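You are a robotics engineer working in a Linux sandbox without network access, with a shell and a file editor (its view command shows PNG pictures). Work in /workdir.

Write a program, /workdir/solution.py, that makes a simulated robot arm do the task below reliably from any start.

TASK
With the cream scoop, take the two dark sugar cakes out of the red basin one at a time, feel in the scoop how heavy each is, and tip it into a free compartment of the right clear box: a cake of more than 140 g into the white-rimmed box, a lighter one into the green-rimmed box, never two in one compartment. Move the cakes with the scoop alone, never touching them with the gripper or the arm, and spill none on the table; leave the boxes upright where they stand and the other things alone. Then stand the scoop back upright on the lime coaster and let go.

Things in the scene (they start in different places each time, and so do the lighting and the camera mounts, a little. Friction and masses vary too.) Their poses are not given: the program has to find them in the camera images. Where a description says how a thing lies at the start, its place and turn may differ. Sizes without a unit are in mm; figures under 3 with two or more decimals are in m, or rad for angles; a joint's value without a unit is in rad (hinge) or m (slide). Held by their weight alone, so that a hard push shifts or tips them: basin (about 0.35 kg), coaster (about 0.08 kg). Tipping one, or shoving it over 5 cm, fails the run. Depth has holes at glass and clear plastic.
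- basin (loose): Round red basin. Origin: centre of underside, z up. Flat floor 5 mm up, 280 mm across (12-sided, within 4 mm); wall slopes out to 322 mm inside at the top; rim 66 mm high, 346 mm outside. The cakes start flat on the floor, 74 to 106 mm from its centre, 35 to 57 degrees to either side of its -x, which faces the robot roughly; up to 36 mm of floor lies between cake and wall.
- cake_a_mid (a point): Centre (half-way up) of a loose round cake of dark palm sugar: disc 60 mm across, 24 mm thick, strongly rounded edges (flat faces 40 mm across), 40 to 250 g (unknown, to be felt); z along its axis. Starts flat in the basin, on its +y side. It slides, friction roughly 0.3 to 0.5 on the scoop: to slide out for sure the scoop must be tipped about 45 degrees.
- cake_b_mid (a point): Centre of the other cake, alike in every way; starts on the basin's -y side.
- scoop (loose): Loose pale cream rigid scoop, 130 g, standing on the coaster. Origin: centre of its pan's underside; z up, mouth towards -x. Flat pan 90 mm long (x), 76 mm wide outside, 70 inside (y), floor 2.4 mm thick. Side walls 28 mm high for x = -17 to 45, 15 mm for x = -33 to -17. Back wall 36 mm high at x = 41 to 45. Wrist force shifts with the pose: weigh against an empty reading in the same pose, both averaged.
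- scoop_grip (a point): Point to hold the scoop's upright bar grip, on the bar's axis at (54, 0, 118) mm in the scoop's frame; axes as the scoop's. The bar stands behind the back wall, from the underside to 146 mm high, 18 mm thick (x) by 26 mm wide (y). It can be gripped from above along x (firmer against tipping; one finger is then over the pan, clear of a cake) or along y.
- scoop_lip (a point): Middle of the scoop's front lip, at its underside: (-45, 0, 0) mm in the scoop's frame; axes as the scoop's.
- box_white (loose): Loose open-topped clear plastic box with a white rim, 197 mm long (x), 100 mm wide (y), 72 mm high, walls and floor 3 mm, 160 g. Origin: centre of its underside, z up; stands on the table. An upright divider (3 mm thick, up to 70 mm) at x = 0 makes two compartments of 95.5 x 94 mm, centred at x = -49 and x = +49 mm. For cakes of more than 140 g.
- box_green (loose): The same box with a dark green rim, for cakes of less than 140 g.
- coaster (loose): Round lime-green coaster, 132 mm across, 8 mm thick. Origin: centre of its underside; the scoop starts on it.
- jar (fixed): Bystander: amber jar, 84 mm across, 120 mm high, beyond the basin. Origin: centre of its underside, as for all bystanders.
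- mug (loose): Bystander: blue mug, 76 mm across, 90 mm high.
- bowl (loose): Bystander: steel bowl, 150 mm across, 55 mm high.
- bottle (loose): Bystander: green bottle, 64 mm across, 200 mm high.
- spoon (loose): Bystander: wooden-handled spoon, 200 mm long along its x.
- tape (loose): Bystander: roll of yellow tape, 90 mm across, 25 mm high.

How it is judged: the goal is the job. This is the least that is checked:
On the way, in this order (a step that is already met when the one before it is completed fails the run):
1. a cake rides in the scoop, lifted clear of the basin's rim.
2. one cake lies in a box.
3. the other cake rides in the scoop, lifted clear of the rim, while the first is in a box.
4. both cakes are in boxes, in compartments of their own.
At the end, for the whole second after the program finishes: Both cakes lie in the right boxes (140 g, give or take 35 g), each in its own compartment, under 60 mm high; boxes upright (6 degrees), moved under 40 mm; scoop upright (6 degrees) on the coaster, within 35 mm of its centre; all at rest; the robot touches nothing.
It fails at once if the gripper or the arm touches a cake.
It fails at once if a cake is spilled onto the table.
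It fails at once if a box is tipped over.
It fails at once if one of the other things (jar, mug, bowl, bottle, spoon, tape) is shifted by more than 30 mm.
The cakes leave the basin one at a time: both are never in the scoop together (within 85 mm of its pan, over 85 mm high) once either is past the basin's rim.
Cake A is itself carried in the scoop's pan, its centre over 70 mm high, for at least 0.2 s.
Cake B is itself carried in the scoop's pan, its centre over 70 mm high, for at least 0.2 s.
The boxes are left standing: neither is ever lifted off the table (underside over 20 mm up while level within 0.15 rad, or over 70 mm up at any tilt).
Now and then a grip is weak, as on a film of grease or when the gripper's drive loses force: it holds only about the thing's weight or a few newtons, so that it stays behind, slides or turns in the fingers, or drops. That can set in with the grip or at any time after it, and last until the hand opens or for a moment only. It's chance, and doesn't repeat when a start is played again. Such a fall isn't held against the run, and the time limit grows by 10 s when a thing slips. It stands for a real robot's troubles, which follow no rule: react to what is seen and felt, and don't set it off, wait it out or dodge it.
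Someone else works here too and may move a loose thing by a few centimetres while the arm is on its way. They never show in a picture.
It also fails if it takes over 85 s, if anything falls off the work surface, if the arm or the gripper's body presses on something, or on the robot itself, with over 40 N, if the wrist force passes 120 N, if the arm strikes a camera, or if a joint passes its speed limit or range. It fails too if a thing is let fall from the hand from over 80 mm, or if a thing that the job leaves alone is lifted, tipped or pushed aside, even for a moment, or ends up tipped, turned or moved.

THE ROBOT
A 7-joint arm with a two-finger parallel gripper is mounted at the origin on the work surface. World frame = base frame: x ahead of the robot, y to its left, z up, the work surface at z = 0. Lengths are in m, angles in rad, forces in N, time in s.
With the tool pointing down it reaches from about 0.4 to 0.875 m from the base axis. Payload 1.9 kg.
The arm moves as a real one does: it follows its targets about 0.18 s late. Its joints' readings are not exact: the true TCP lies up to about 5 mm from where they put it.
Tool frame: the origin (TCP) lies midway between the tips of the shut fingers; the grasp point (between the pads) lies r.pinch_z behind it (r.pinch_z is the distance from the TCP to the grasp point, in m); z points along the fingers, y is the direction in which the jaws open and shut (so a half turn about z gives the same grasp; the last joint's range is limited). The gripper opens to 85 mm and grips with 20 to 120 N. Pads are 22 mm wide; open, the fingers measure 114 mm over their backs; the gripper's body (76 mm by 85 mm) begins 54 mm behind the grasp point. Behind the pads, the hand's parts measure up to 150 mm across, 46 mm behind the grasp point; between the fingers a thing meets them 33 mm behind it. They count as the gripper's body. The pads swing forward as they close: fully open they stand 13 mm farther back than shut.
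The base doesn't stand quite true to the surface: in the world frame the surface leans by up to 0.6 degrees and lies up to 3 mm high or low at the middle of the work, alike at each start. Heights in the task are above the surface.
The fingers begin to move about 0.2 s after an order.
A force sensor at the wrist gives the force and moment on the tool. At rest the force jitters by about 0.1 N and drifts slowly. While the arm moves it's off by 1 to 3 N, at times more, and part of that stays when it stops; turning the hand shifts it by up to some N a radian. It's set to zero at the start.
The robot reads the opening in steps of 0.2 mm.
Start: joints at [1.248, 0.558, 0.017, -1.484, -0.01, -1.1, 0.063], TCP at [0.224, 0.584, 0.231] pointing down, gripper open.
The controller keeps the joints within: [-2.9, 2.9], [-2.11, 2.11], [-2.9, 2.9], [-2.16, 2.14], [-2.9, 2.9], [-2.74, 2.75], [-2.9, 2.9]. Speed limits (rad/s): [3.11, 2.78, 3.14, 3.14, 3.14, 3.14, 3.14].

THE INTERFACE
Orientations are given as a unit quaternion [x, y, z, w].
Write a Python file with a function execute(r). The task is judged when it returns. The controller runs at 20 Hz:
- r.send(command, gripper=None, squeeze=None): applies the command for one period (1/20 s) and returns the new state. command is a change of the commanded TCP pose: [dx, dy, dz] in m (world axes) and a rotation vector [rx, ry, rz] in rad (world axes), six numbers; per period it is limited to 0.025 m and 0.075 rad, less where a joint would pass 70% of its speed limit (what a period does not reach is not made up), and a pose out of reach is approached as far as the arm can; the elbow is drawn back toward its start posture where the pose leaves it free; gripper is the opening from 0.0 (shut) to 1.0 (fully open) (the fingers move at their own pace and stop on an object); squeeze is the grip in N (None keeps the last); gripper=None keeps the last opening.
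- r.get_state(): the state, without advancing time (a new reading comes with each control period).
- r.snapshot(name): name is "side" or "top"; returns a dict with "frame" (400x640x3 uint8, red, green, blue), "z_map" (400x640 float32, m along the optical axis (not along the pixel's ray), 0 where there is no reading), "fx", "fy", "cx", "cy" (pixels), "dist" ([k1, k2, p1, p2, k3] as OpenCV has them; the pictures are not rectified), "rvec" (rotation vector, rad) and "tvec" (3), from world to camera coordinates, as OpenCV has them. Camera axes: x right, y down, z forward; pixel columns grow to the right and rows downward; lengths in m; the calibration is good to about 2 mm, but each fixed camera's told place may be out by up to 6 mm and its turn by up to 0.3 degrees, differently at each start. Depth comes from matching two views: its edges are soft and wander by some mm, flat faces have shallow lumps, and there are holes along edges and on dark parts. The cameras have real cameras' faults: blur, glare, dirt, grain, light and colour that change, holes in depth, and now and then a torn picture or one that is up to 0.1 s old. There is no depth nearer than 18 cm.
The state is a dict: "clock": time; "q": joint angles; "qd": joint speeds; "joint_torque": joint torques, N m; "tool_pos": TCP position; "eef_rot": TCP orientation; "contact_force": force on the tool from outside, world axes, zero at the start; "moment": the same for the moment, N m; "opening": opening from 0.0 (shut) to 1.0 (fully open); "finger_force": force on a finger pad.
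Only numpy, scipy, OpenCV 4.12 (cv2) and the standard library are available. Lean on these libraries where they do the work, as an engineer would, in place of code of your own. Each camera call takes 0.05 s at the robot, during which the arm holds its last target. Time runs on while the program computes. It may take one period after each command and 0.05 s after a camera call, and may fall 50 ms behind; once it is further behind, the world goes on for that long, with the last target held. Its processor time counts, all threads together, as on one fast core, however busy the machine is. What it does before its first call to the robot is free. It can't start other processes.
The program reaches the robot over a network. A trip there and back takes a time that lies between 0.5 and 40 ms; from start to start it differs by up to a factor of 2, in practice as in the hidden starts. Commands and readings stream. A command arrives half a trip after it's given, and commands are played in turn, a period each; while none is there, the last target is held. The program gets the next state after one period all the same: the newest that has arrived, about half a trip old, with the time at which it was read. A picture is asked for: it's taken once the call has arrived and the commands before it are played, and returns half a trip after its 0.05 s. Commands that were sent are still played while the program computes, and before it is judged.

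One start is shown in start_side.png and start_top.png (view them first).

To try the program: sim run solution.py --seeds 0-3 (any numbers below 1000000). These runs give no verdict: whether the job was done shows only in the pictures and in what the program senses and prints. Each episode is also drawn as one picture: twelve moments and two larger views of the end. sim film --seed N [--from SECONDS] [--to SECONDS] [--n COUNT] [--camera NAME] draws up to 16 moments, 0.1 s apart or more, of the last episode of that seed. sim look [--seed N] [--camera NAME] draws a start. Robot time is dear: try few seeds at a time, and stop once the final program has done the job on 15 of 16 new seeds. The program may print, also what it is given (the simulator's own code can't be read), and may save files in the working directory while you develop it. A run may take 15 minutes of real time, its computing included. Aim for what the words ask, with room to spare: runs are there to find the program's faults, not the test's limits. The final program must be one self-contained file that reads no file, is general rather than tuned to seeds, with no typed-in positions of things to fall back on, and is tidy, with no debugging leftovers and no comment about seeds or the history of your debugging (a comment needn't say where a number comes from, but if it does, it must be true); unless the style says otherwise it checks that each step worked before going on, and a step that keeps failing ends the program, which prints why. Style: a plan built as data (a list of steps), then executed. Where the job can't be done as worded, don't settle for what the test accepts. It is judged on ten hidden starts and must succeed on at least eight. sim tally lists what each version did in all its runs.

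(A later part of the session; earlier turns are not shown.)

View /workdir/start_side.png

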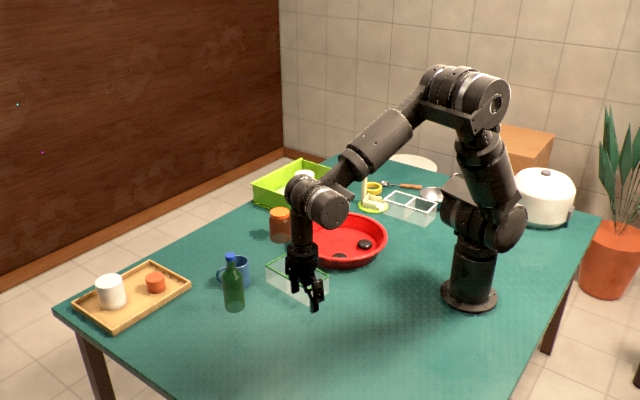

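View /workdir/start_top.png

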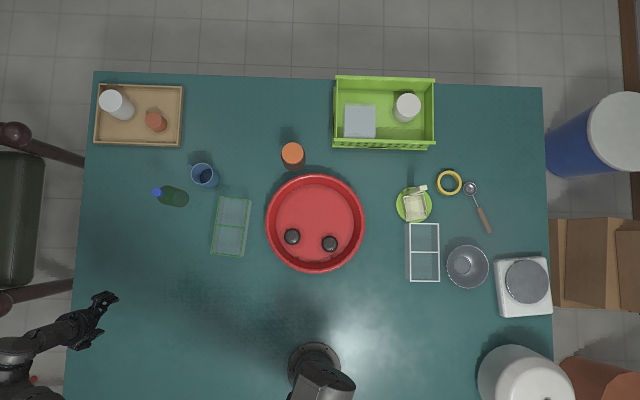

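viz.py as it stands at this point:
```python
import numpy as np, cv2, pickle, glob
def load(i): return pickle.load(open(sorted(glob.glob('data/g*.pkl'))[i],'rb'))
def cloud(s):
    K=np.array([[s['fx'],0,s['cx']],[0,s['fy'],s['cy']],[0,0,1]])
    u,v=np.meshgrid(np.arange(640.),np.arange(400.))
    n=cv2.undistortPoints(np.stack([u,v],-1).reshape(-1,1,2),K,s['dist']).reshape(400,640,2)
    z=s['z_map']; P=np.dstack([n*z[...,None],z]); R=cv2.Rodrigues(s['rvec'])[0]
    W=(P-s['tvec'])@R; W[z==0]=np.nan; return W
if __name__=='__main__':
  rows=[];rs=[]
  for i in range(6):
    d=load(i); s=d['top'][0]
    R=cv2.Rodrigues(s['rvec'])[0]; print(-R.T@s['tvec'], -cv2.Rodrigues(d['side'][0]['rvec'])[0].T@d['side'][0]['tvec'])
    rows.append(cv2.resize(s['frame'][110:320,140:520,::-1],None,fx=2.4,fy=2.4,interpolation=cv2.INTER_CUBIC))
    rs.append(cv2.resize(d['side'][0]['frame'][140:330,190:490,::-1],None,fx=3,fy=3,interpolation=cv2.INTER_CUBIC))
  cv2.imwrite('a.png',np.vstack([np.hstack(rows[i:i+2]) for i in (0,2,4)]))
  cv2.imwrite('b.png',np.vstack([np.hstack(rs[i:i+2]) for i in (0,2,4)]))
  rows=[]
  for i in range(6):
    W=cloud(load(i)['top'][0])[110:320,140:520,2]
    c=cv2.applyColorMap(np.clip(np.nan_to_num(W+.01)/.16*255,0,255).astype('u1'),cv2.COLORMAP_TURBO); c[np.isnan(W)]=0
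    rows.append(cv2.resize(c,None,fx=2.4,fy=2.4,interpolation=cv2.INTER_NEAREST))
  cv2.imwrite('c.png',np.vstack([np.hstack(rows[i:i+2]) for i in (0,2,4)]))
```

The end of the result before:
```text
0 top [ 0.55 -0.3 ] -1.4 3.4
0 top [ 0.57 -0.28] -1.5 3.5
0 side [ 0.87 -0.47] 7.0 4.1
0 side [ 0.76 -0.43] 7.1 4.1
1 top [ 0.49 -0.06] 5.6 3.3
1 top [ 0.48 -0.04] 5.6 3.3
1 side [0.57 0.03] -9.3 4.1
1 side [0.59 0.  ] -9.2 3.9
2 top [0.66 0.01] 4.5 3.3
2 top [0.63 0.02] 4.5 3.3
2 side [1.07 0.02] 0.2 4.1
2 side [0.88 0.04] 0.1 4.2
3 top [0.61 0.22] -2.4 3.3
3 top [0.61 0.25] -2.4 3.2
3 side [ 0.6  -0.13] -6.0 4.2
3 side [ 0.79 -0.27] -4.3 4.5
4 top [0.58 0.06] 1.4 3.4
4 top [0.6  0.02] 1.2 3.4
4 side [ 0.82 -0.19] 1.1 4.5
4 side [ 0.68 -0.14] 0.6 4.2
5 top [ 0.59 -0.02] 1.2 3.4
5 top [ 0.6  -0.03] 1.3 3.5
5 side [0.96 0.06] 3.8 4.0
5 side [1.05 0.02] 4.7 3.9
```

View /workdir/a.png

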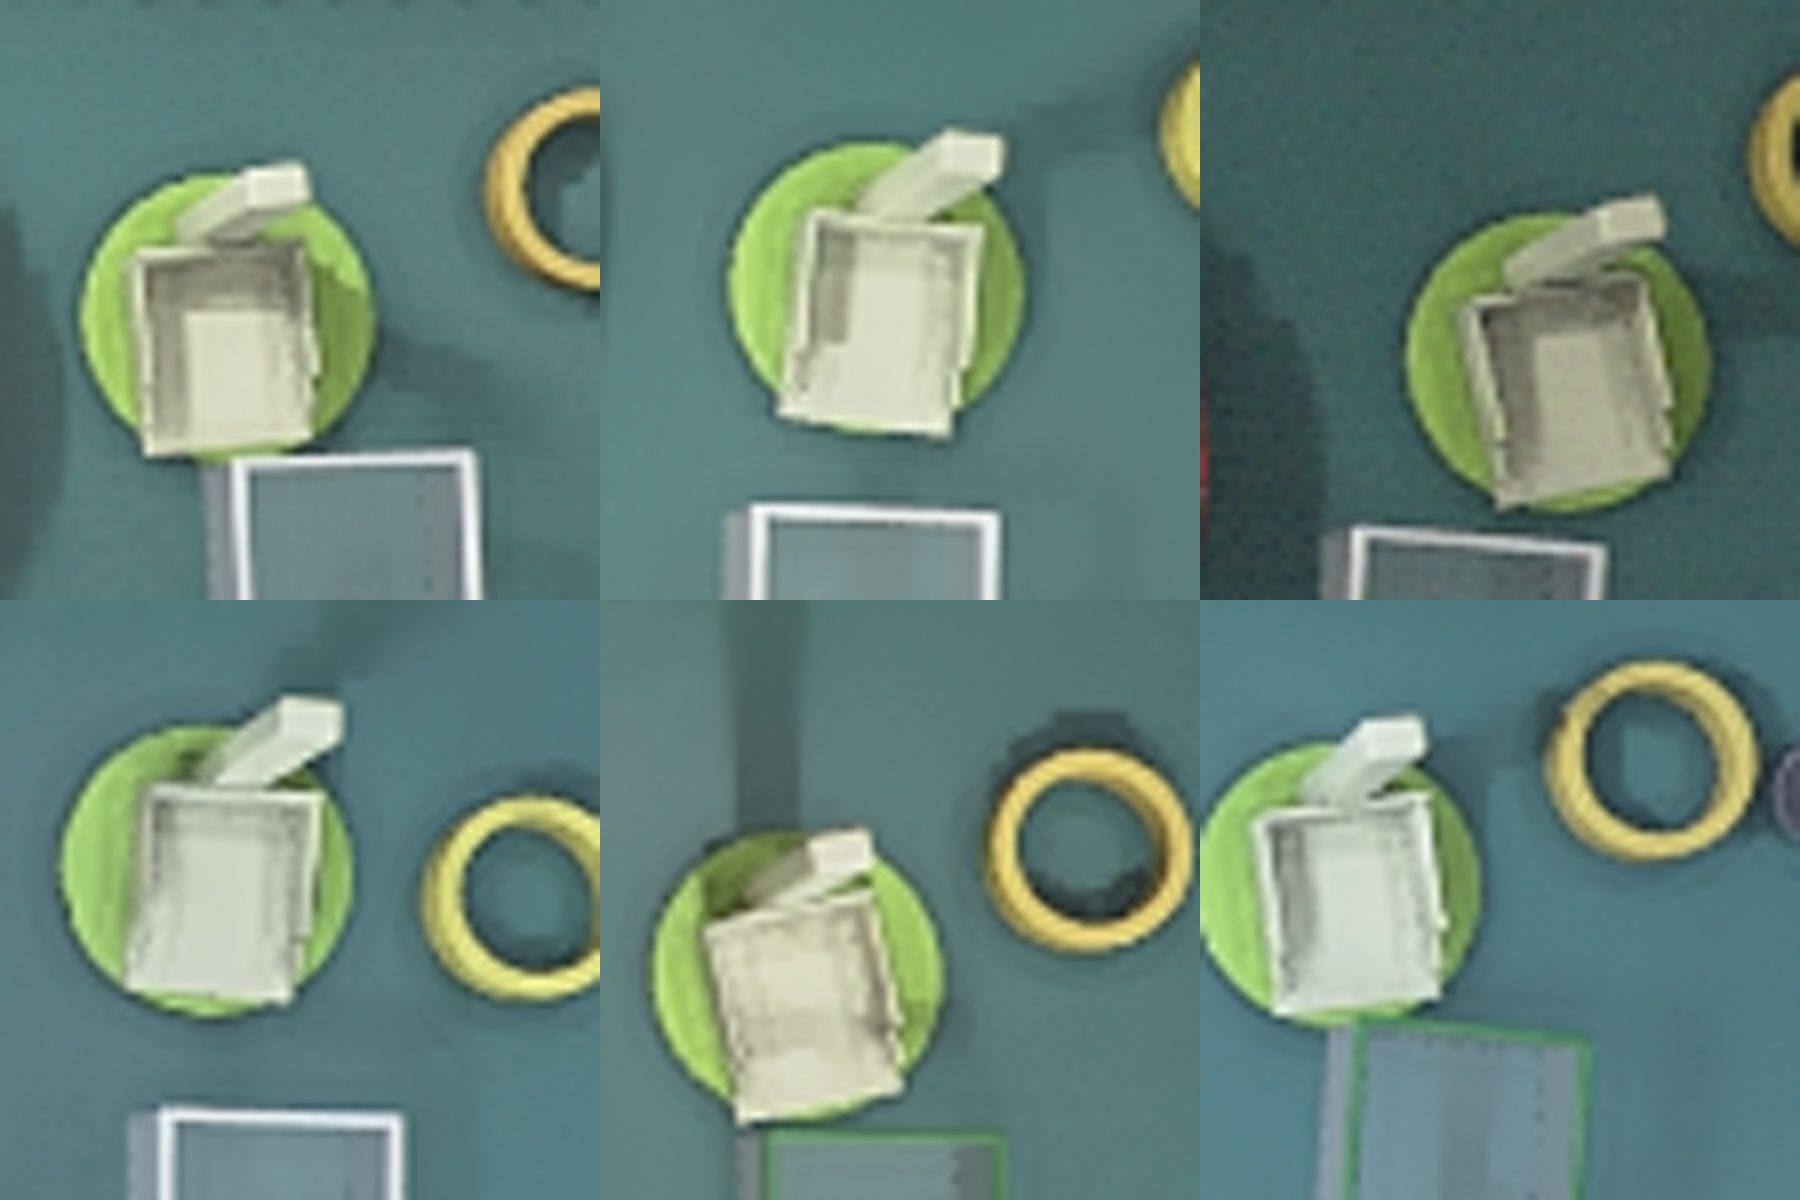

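```bash
cd /workdir; cat > percept.py <<'E'
import itertools
from dataclasses import dataclass

import cv2
import numpy as np
from scipy.spatial.transform import Rotation as Rot

# ---------------------------------------------------------------- dimensions (m)
BASIN_OUTER_R, BASIN_RIM_Z, BASIN_FLOOR_R, BASIN_FLOOR_Z = 0.173, 0.066, 0.140, 0.005
CAKE_R, CAKE_H = 0.030, 0.024
BOX_L, BOX_W, BOX_H, COMPARTMENT_X = 0.197, 0.100, 0.072, 0.049
COASTER_R, COASTER_H = 0.066, 0.008
LIP = np.array([-0.045, 0.0, 0.0])
SCOOP_BLOCKS = 1e-3 * np.array([              # (low corner, high corner), scoop frame
    [[-45, -38, 0], [45, 38, 2.4]], [[41, -38, 0], [45, 38, 36]], [[45, -13, 0], [63, 13, 146]],
    [[-17, 35, 0], [45, 38, 28]], [[-17, -38, 0], [45, -35, 28]],
    [[-33, 35, 0], [-17, 38, 15]], [[-33, -38, 0], [-17, -35, 15]]])


# ---------------------------------------------------------------- geometry
def pose(p=(0, 0, 0), yaw=0.0, pitch=0.0, roll=0.0):
    T = np.eye(4)
    T[:3, :3] = Rot.from_euler("ZYX", [yaw, pitch, roll]).as_matrix()
    T[:3, 3] = p
    return T


def apply(T, points):
    return np.asarray(points) @ T[:3, :3].T + T[:3, 3]


def yaw_of(T):
    return np.arctan2(T[1, 0], T[0, 0])


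def wrap(angle):
    return (angle + np.pi) % (2 * np.pi) - np.pi


def heading(angle):
    return np.array([np.cos(angle), np.sin(angle), 0.0])


# ---------------------------------------------------------------- cameras
class View:
    """One camera's picture, in a frame whose z is the height above the table."""
    AREA = (0.15, -0.70, 0.95, 0.70)          # the arm's reach: x0, y0, x1, y1
    CELL = 0.004

    def __init__(self, shots, to_world):
        shot = shots[-1]
        self.K = np.array([[shot["fx"], 0, shot["cx"]], [0, shot["fy"], shot["cy"]], [0, 0, 1]])
        frame = np.median([s["frame"] for s in shots], 0) if len(shots) > 1 else shot["frame"]
        self.rgb = cv2.GaussianBlur(cv2.undistort(frame.astype(np.float32), self.K, shot["dist"]), (0, 0), 0.6)
        self.depth = shot["z_map"]
        to_camera = np.eye(4)
        to_camera[:3, :3], to_camera[:3, 3] = cv2.Rodrigues(shot["rvec"])[0], shot["tvec"]
        self.to_camera = to_camera @ to_world
        self.eye = np.linalg.inv(self.to_camera)[:3, 3]
        self.P = (self.K @ self.to_camera[:3]).astype(np.float32)
        self.cache = {}

    def cloud(self, step=3):
        v, u = np.nonzero(self.depth[::step, ::step])
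        z = self.depth[v * step, u * step]
        rays = np.c_[u * step, v * step, np.ones(len(u))] @ np.linalg.inv(self.K).T
        return apply(np.linalg.inv(self.to_camera), rays * z[:, None])

    def feature(self, name):
        """An image that is high on things of the named colour."""
        if name not in self.cache:
            r, g, b = cv2.split(self.rgb)
            total = r + g + b + 30
            self.cache[name] = {
                "red": lambda: 1.5 * (r - g) / total,
                "lime": lambda: 3 * (g - b - 2 * np.maximum(r - 0.85 * g, 0)) / total,
                "cream": lambda: np.log(np.minimum(np.minimum(r, g), b) + 20),
                "dark": lambda: -np.log(np.maximum(r, g) + 20),
                "white": lambda: np.log(r + 20),
                "green": lambda: 8 * (g - 0.5 * (r + b)) / total,
                "hole": lambda: (self.depth == 0).astype(np.float32),
            }[name]()
        return self.cache[name]

    def project(self, points):
        h = np.asarray(points, np.float32) @ self.P[:, :3].T + self.P[:, 3]
        return h[..., 0] / h[..., 2], h[..., 1] / h[..., 2], h[..., 2]

    def sample(self, image, points, how=cv2.INTER_LINEAR):
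        u, v, _ = self.project(points)
        return cv2.remap(image, np.atleast_2d(u), np.atleast_2d(v), how,
                         borderMode=cv2.BORDER_REPLICATE).reshape(u.shape)

    def hidden(self, points):
        """Whether something (as a rule the arm) stands well in front of each point."""
        if "front" not in self.cache:
            self.cache["front"] = cv2.erode(np.where(self.depth > 0, self.depth, 9).astype(np.float32),
                                            np.ones((3, 3), np.uint8))
        return self.sample(self.cache["front"], points, cv2.INTER_NEAREST) < self.project(points)[2] - 0.16

    def plan_view(self, name, height):
        """A feature as a map over the table at the given height, and the cells' positions."""
        x0, y0, x1, y1 = self.AREA
        x, y = np.meshgrid(np.arange(x0, x1, self.CELL), np.arange(y0, y1, self.CELL))
        cells = np.dstack([x, y, np.full_like(x, height)])
        return self.sample(self.feature(name), cells), cells


def fit_table(view):
    """The pose of the table's plane in the view's frame, from the depth map."""
    p = view.cloud()
    x0, y0, x1, y1 = View.AREA
    p = p[(p[:, 0] > x0) & (p[:, 0] < x1) & (p[:, 1] > y0) & (p[:, 1] < y1) & (abs(p[:, 2]) < 0.025)]
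    A, keep = np.c_[p[:, :2], np.ones(len(p))], np.ones(len(p), bool)
    for _ in range(6):
        a, b, c = np.linalg.lstsq(A[keep], p[keep, 2], rcond=None)[0]
        miss = p[:, 2] - A @ (a, b, c)
        keep = abs(miss) < 2.2 * miss[keep].std()
    return pose((0, 0, c), pitch=-a, roll=b)


# ---------------------------------------------------------------- outline models
@dataclass
class Outline:
    """Points on a thing's edges, each paired with points beside it that should show less of its colour."""
    colour: str
    on: np.ndarray
    beside: list


def circle(colour, radius, z, gap=0.004):
    a = np.linspace(0, 2 * np.pi, 48, endpoint=False)
    ring = lambda r: np.c_[r * np.cos(a), r * np.sin(a), np.full_like(a, z)]
    return Outline(colour, ring(radius - gap), [ring(radius + gap)])


def box_rim(colour):
    x, y = BOX_L / 2 - 0.002, BOX_W / 2 - 0.002
    along = [(s, e, BOX_H) for e in (-y, y) for s in np.r_[-0.088:-0.01:8j, 0.01:0.088:8j]]
    across = [(e, s, BOX_H) for e in (-x, 0, x) for s in np.linspace(-0.038, 0.038, 10)]
    on = np.array(along + across)
    normal = 0.008 * np.array([(0, 1, 0)] * len(along) + [(1, 0, 0)] * len(across))
    return Outline(colour, on, [on + normal, on - normal])


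def scoop_outline(view, T, gap=0.004):
    """The scoop's silhouette as the view would see it at pose T."""
    eye = apply(np.linalg.inv(T), view.eye)
    points, normals = [], []
    for (low, high), axis in itertools.product(SCOOP_BLOCKS, range(3)):
        n = int((high - low)[axis] / 0.007)
        for ends in itertools.product((low, high), repeat=2):
            p = np.empty((n, 3))
            p[:, axis] = low[axis] + (np.arange(n) + 0.5) * (high - low)[axis] / max(n, 1)
            p[:, axis - 1], p[:, axis - 2] = ends[0][axis - 1], ends[1][axis - 2]
            points.append(p)
            normals.append(np.tile(np.eye(3)[axis], (n, 1)))
    p = np.vstack(points)
    n = np.cross(np.vstack(normals), p - eye)
    n /= np.linalg.norm(n, axis=1, keepdims=True) + 1e-9
    p, n = np.vstack([p, p]), np.vstack([n, -n])

    def covered(q):
        t = (SCOOP_BLOCKS[None] - eye) / ((q - eye)[:, None, None] + 1e-12)
        return (t.min(2).max(2) < t.max(2).min(2)).any(1)

    edge = ~covered(p + 2e-4 * n) & ~covered(p + gap * n) & covered(p - gap * n)
    return Outline("cream", p[edge] - gap * n[edge], [p[edge] + gap * n[edge]])


def match(view, outline, poses):
    """For each pose: the mean edge contrast (-1 to 1; hidden points count 0) and the share in sight."""
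    R, t = poses[:, :3, :3].transpose(0, 2, 1).astype(np.float32), poses[:, None, :3, 3].astype(np.float32)
    place = lambda points: points.astype(np.float32) @ R + t
    image, on = view.feature(outline.colour), place(outline.on)
    beside = np.max([view.sample(image, place(b)) for b in outline.beside], 0)
    seen = ~view.hidden(on)
    return (np.tanh((view.sample(image, on) - beside) / 0.4) * seen).mean(1), seen.mean(1)


def planar_grid(T, reach, step, turn, turn_step):
    span = lambda r, s: np.arange(-round(r / s), round(r / s) + 1) * s
    dx, dy, da = (g.ravel() for g in np.meshgrid(span(reach, step), span(reach, step), span(turn, turn_step)))
    poses = np.tile(T, (len(dx), 1, 1))
    poses[:, :3, :3] = Rot.from_rotvec(np.outer(da, (0, 0, 1))).as_matrix() @ T[:3, :3]
    poses[:, 0, 3] += dx
    poses[:, 1, 3] += dy
    return poses


@dataclass
class Fit:
    T: np.ndarray
    contrast: float                           # over the points in sight
    seen: float


def fit(views, model, T, reach, turn=0.0):
    """Slide and turn a model over the table about T, coarse to fine, to where its edges show best."""
    for step, turn_step in ((0.005, 0.08), (0.002, 0.03), (0.0005, 0.008)):
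        poses = planar_grid(T, reach, step, turn, turn_step)
        score, seen = np.mean([match(v, model(v, T), poses) for v in views], 0)
        best = np.argmax(score)
        T, reach, turn = poses[best], step, turn and turn_step
    return Fit(T, score[best] / max(seen[best], 0.05), seen[best])


basin_model = lambda view, T: circle("red", BASIN_OUTER_R, BASIN_RIM_Z - 0.003)
coaster_model = lambda view, T: circle("lime", COASTER_R, COASTER_H * 0.75)
cake_model = lambda view, T: circle("dark", CAKE_R, 0.0)
box_model = lambda colour: lambda view, T: box_rim(colour)


def blob_peaks(view, name, height, kernels, count, apart, level=None):
    """The places on the table where a feature best fits one of the kernels, with that kernel's index."""
    image, cells = view.plan_view(name, height)
    if level is not None:
        image = (image > level).astype(np.float32)
    responses = np.array([cv2.filter2D(image, -1, k, borderType=cv2.BORDER_CONSTANT) for k in kernels])
    response, peaks = responses.max(0), []
    for _ in range(count):
        at = np.unravel_index(np.argmax(response), response.shape)
        peaks.append((cells[at][:2], int(np.argmax(responses[:, at[0], at[1]]))))
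        response[np.linalg.norm(cells - cells[at], axis=2) < apart] = -np.inf
    return peaks


def kernel(plus, minus, size):
    x, y = np.meshgrid(*[np.arange(-round(size / View.CELL), round(size / View.CELL) + 1) * View.CELL] * 2)
    a, b = plus(x, y), minus(x, y) & ~plus(x, y)
    return (a / a.sum() - b / b.sum()).astype(np.float32)


def ring_kernel(inner, outer):
    return kernel(lambda x, y: (np.hypot(x, y) > inner) & (np.hypot(x, y) < outer),
                  lambda x, y: abs(np.hypot(x, y) - outer - 0.012) < 0.010, outer + 0.025)


def find_basin(top):
    (xy, _), = blob_peaks(top, "red", BASIN_RIM_Z, [ring_kernel(0.12, BASIN_OUTER_R)], 1, 0, level=0.15)
    return fit([top], basin_model, pose((*xy, 0)), 0.015)


def find_coaster(top):
    (xy, _), = blob_peaks(top, "lime", COASTER_H, [ring_kernel(0.05, COASTER_R)], 1, 0, level=0.35)
    return fit([top], coaster_model, pose((*xy, 0)), 0.015)


def find_boxes(top):
    """The boxes are the two box-sized holes in the depth map; the rim's colour tells which is which."""
    def rectangle(a, rim):
        return lambda x, y: ((abs(x * np.cos(a) + y * np.sin(a)) < BOX_L / 2 + rim)
                             & (abs(y * np.cos(a) - x * np.sin(a)) < BOX_W / 2 + rim))
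    yaws = np.radians(np.arange(-90, 90, 15))
    kernels = [kernel(rectangle(a, 0), rectangle(a, 0.03), 0.155) for a in yaws]
    fits = [{c: fit([top], box_model(c), pose((*xy, 0), yaws[k]), 0.025, 0.24) for c in ("white", "green")}
            for xy, k in blob_peaks(top, "hole", BOX_H / 2, kernels, 2, 0.12)]
    fits.sort(key=lambda f: f["white"].contrast - f["green"].contrast)
    return {"green": fits[0]["green"], "white": fits[1]["white"]}


def find_cakes(top, basin):
    """The cakes that show on the basin's floor."""
    poses = planar_grid(pose(basin[:3, 3] + (0, 0, BASIN_FLOOR_Z + CAKE_H / 2)), 0.125, 0.005, 0, 1)
    poses = poses[np.linalg.norm(poses[:, :2, 3] - basin[:2, 3], axis=1) < 0.125]
    score, cakes = match(top, cake_model(top, None), poses)[0], []
    for _ in range(2):
        cake = fit([top], cake_model, poses[np.argmax(score)], 0.005)
        score[np.linalg.norm(poses[:, :3, 3] - cake.T[:3, 3], axis=1) < 1.7 * CAKE_R] = -1
        cakes.append(cake)
    return cakes


def find_standing_scoop(views, p, reach):
    """The scoop, standing with any heading within reach of p."""
    options = []
    for yaw in np.radians(np.arange(0, 360, 15)):
        poses = planar_grid(pose(p, yaw), reach, 0.006, 0, 1)
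        score = match(views[0], scoop_outline(views[0], pose(p, yaw), 0.005), poses)[0]
        options.append((score.max(), poses[np.argmax(score)]))
    return fit(views, scoop_outline, max(options, key=lambda o: o[0])[1], 0.01, 0.16)
E
cat > t2.py <<'E'
from viz import load
from percept import *
import time,sys
def draw(v,items,box,f=3):
    im=cv2.resize(v.rgb[...,::-1].clip(0,255).astype('u1'),None,fx=f,fy=f,interpolation=cv2.INTER_CUBIC)
    for m,T in items:
        o=m(v,T); u,w,_=v.project(apply(T,(o.on+o.beside[0])/2 if len(o.beside)==1 else o.on))
        for a,b in zip(u,w): cv2.circle(im,(int((a+.5)*f),int((b+.5)*f)),1,(255,0,255),-1)
    return im[box[1]*f:box[3]*f,box[0]*f:box[2]*f]
if __name__=='__main__':
  ims=[]
  for i in range(6):
    d=load(i); t=time.process_time()
    V={n:View(d[n][:3],fit_table(View(d[n][:1],np.eye(4)))) for n in('top','side')}; top=V['top']; t1=time.process_time()
    b=find_basin(top); c=find_coaster(top); bx=find_boxes(top); t2=time.process_time(); ck=find_cakes(top,b.T); s=find_standing_scoop([top],c.T[:3,3]+(0,0,.008),.03)
    print(i,'t',t1-t,t2-t1,time.process_time()-t2)
    al=[('basin',b,basin_model),('coaster',c,coaster_model),('white',bx['white'],box_model('white')),('green',bx['green'],box_model('green')),('scoop',s,scoop_outline)]+[('cake',k,cake_model) for k in ck]
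    for n,f,m in al:
        g=fit([V['side']],m,f.T,.02,.08 if n in('white','green','scoop') else 0)
        print('  %-8s'%n,np.round(f.T[:2,3]*1e3,1),round(np.degrees(yaw_of(f.T)),1),'%.2f %.2f'%(f.contrast,f.seen),' side',np.round((g.T-f.T)[:2,3]*1e3,1),round(np.degrees(yaw_of(g.T)),1),'%.2f %.2f'%(g.contrast,g.seen))
    ims.append(draw(top,[(m,f.T) for n,f,m in al],(170,135,470,300)))
  cv2.imwrite('a.png',np.vstack([np.hstack(ims[i:i+2]) for i in (0,2,4)]))
E
OMP_NUM_THREADS=1 python3 t2.py
```

View /workdir/a.png

```text
0 t 0.11818874499999998 0.12732330200000008 0.20008555299999997
  basin    [577.    6.5] 0.0 0.78 1.00  side [-6.5 15.5] 0.0 0.55 0.71
  coaster  [ 583.  -291.5] 0.0 0.56 1.00  side [22.  3.] 0.0 0.23 1.00
  white    [ 420. -334.] 2.4 0.76 1.00  side [ 1.5 10.5] 2.9 0.36 1.00
  green    [468.5 386.5] -2.4 0.66 1.00  side [2.  3.5] -4.1 0.40 0.79
  scoop    [ 570.5 -286.5] 5.8 0.69 1.00  side [-0.5  8. ] 6.1 0.55 1.00
  cake     [531.5  92.5] 0.0 0.86 1.00  side [ 24. -26.] 0.0 0.20 0.54
  cake     [488. -43.] 0.0 0.85 1.00  side [2. 7.] 0.0 0.74 1.00
1 t 0.10267931200000002 0.11057811699999998 0.19188773599999998
  basin    [608.  31.] 0.0 0.70 1.00  side [-13.5  15.5] 0.0 0.64 0.67
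  coaster  [ 597.  -311.5] 0.0 0.48 1.00  side [-5. 24.] 0.0 0.29 1.00
  white    [ 396.  -288.5] -0.8 0.73 1.00  side [-1.5  2.5] -0.8 0.42 1.00
  green    [506.5 326.5] -2.9 0.48 1.00  side [-5.   3.5] -2.4 0.60 0.52
  scoop    [ 580.  -309.5] -6.3 0.80 1.00  side [0. 0.] -5.0 0.72 0.93
  cake     [530. -32.] 0.0 0.67 1.00  side [-4.5  5.5] 0.0 0.82 1.00
  cake     [558.5 105.5] 0.0 0.40 1.00  side [18.5 -9. ] 0.0 0.78 0.44
2 t 0.10041076799999993 0.10730396800000008 0.18233778999999983
  basin    [519.5 -12. ] 0.0 0.79 1.00  side [-3.5 10.5] 0.0 0.42 0.62
  coaster  [ 563. -348.] 0.0 0.59 1.00  side [16. 25.] 0.0 0.29 1.00
  white    [ 386. -285.] -4.6 0.79 1.00  side [ 5.5 -2.5] -4.6 0.36 1.00
  green    [460.5 311. ] -6.8 0.67 1.00  side [3.5 1. ] -5.4 0.42 0.53
  scoop    [ 551.  -348.5] 10.9 0.78 1.00  side [ 9.5 -5. ] 10.4 0.64 1.00
  cake     [450. -63.] 0.0 0.90 1.00  side [3.5 0.5] 0.0 0.80 1.00
  cake     [466.  75.] 0.0 0.69 1.00  side [-26.  23.] 0.0 0.43 1.00
3 t 0.10688583899999982 0.10914960800000006 0.18102512100000023
  basin    [576.   49.5] 0.0 0.76 1.00  side [-6.5  2.5] 0.0 0.57 0.67
  coaster  [ 606.  -283.5] 0.0 0.60 1.00  side [-6.5  1. ] 0.0 0.35 1.00
  white    [ 396.5 -294.5] -0.5 0.76 1.00  side [  1.5 -12. ] 0.0 0.22 1.00
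  green    [463.  400.5] -3.3 0.65 1.00  side [ 3.5 -9.5] -3.8 0.59 0.82
  scoop    [ 595.  -287.5] -4.6 0.75 1.00  side [  5.  -16.5] -2.9 0.59 0.89
  cake     [545. -41.] 0.0 0.84 1.00  side [ 1.5 -8.5] 0.0 0.75 1.00
  cake     [490.5  85.5] 0.0 0.82 1.00  side [ 15. -23.] 0.0 0.44 1.00
4 t 0.08514619000000012 0.110254238 0.18858379700000016
  basin    [521.   11.5] 0.0 0.75 1.00  side [-10.5  24. ] 0.0 0.53 0.56
  coaster  [ 558.5 -275. ] 0.0 0.46 1.00  side [-15. -19.] 0.0 0.21 1.00
  white    [415.5 359.5] 3.3 0.65 1.00  side [-6.5  4.5] 3.8 0.38 0.68
  green    [ 389. -291.] -1.7 0.69 1.00  side [-0.5 12.5] -1.3 0.26 1.00
  scoop    [ 544.  -276.5] 10.0 0.73 1.00  side [-6.  13.5] 10.9 0.65 1.00
  cake     [457.  -57.5] 0.0 0.81 1.00  side [-5.  10.5] 0.0 0.66 1.00
  cake     [443.   78.5] 0.0 0.79 1.00  side [ 26.  -24.5] 0.0 0.19 1.00
5 t 0.10229587099999993 0.11714379500000005 0.19372449599999975
  basin    [500.  69.] 0.0 0.70 1.00  side [-6.5 23. ] 0.0 0.46 0.67
  coaster  [ 601.5 -249. ] 0.0 0.62 1.00  side [-4. 21.] 0.0 0.37 0.75
  white    [420. 378.] 4.1 0.56 1.00  side [-2.   7.5] 5.6 0.41 0.58
  green    [ 434.5 -283.5] -6.3 0.71 1.00  side [4. 8.] -5.5 0.26 1.00
  scoop    [ 591.  -251.5] 6.7 0.80 1.00  side [3. 5.] 9.3 0.65 0.76
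  cake     [420.5  23.5] 0.0 0.87 1.00  side [0. 8.] 0.0 0.80 1.00
  cake     [434.5 141. ] 0.0 0.67 1.00  side [ 23.  -20.5] 0.0 0.26 1.00
```

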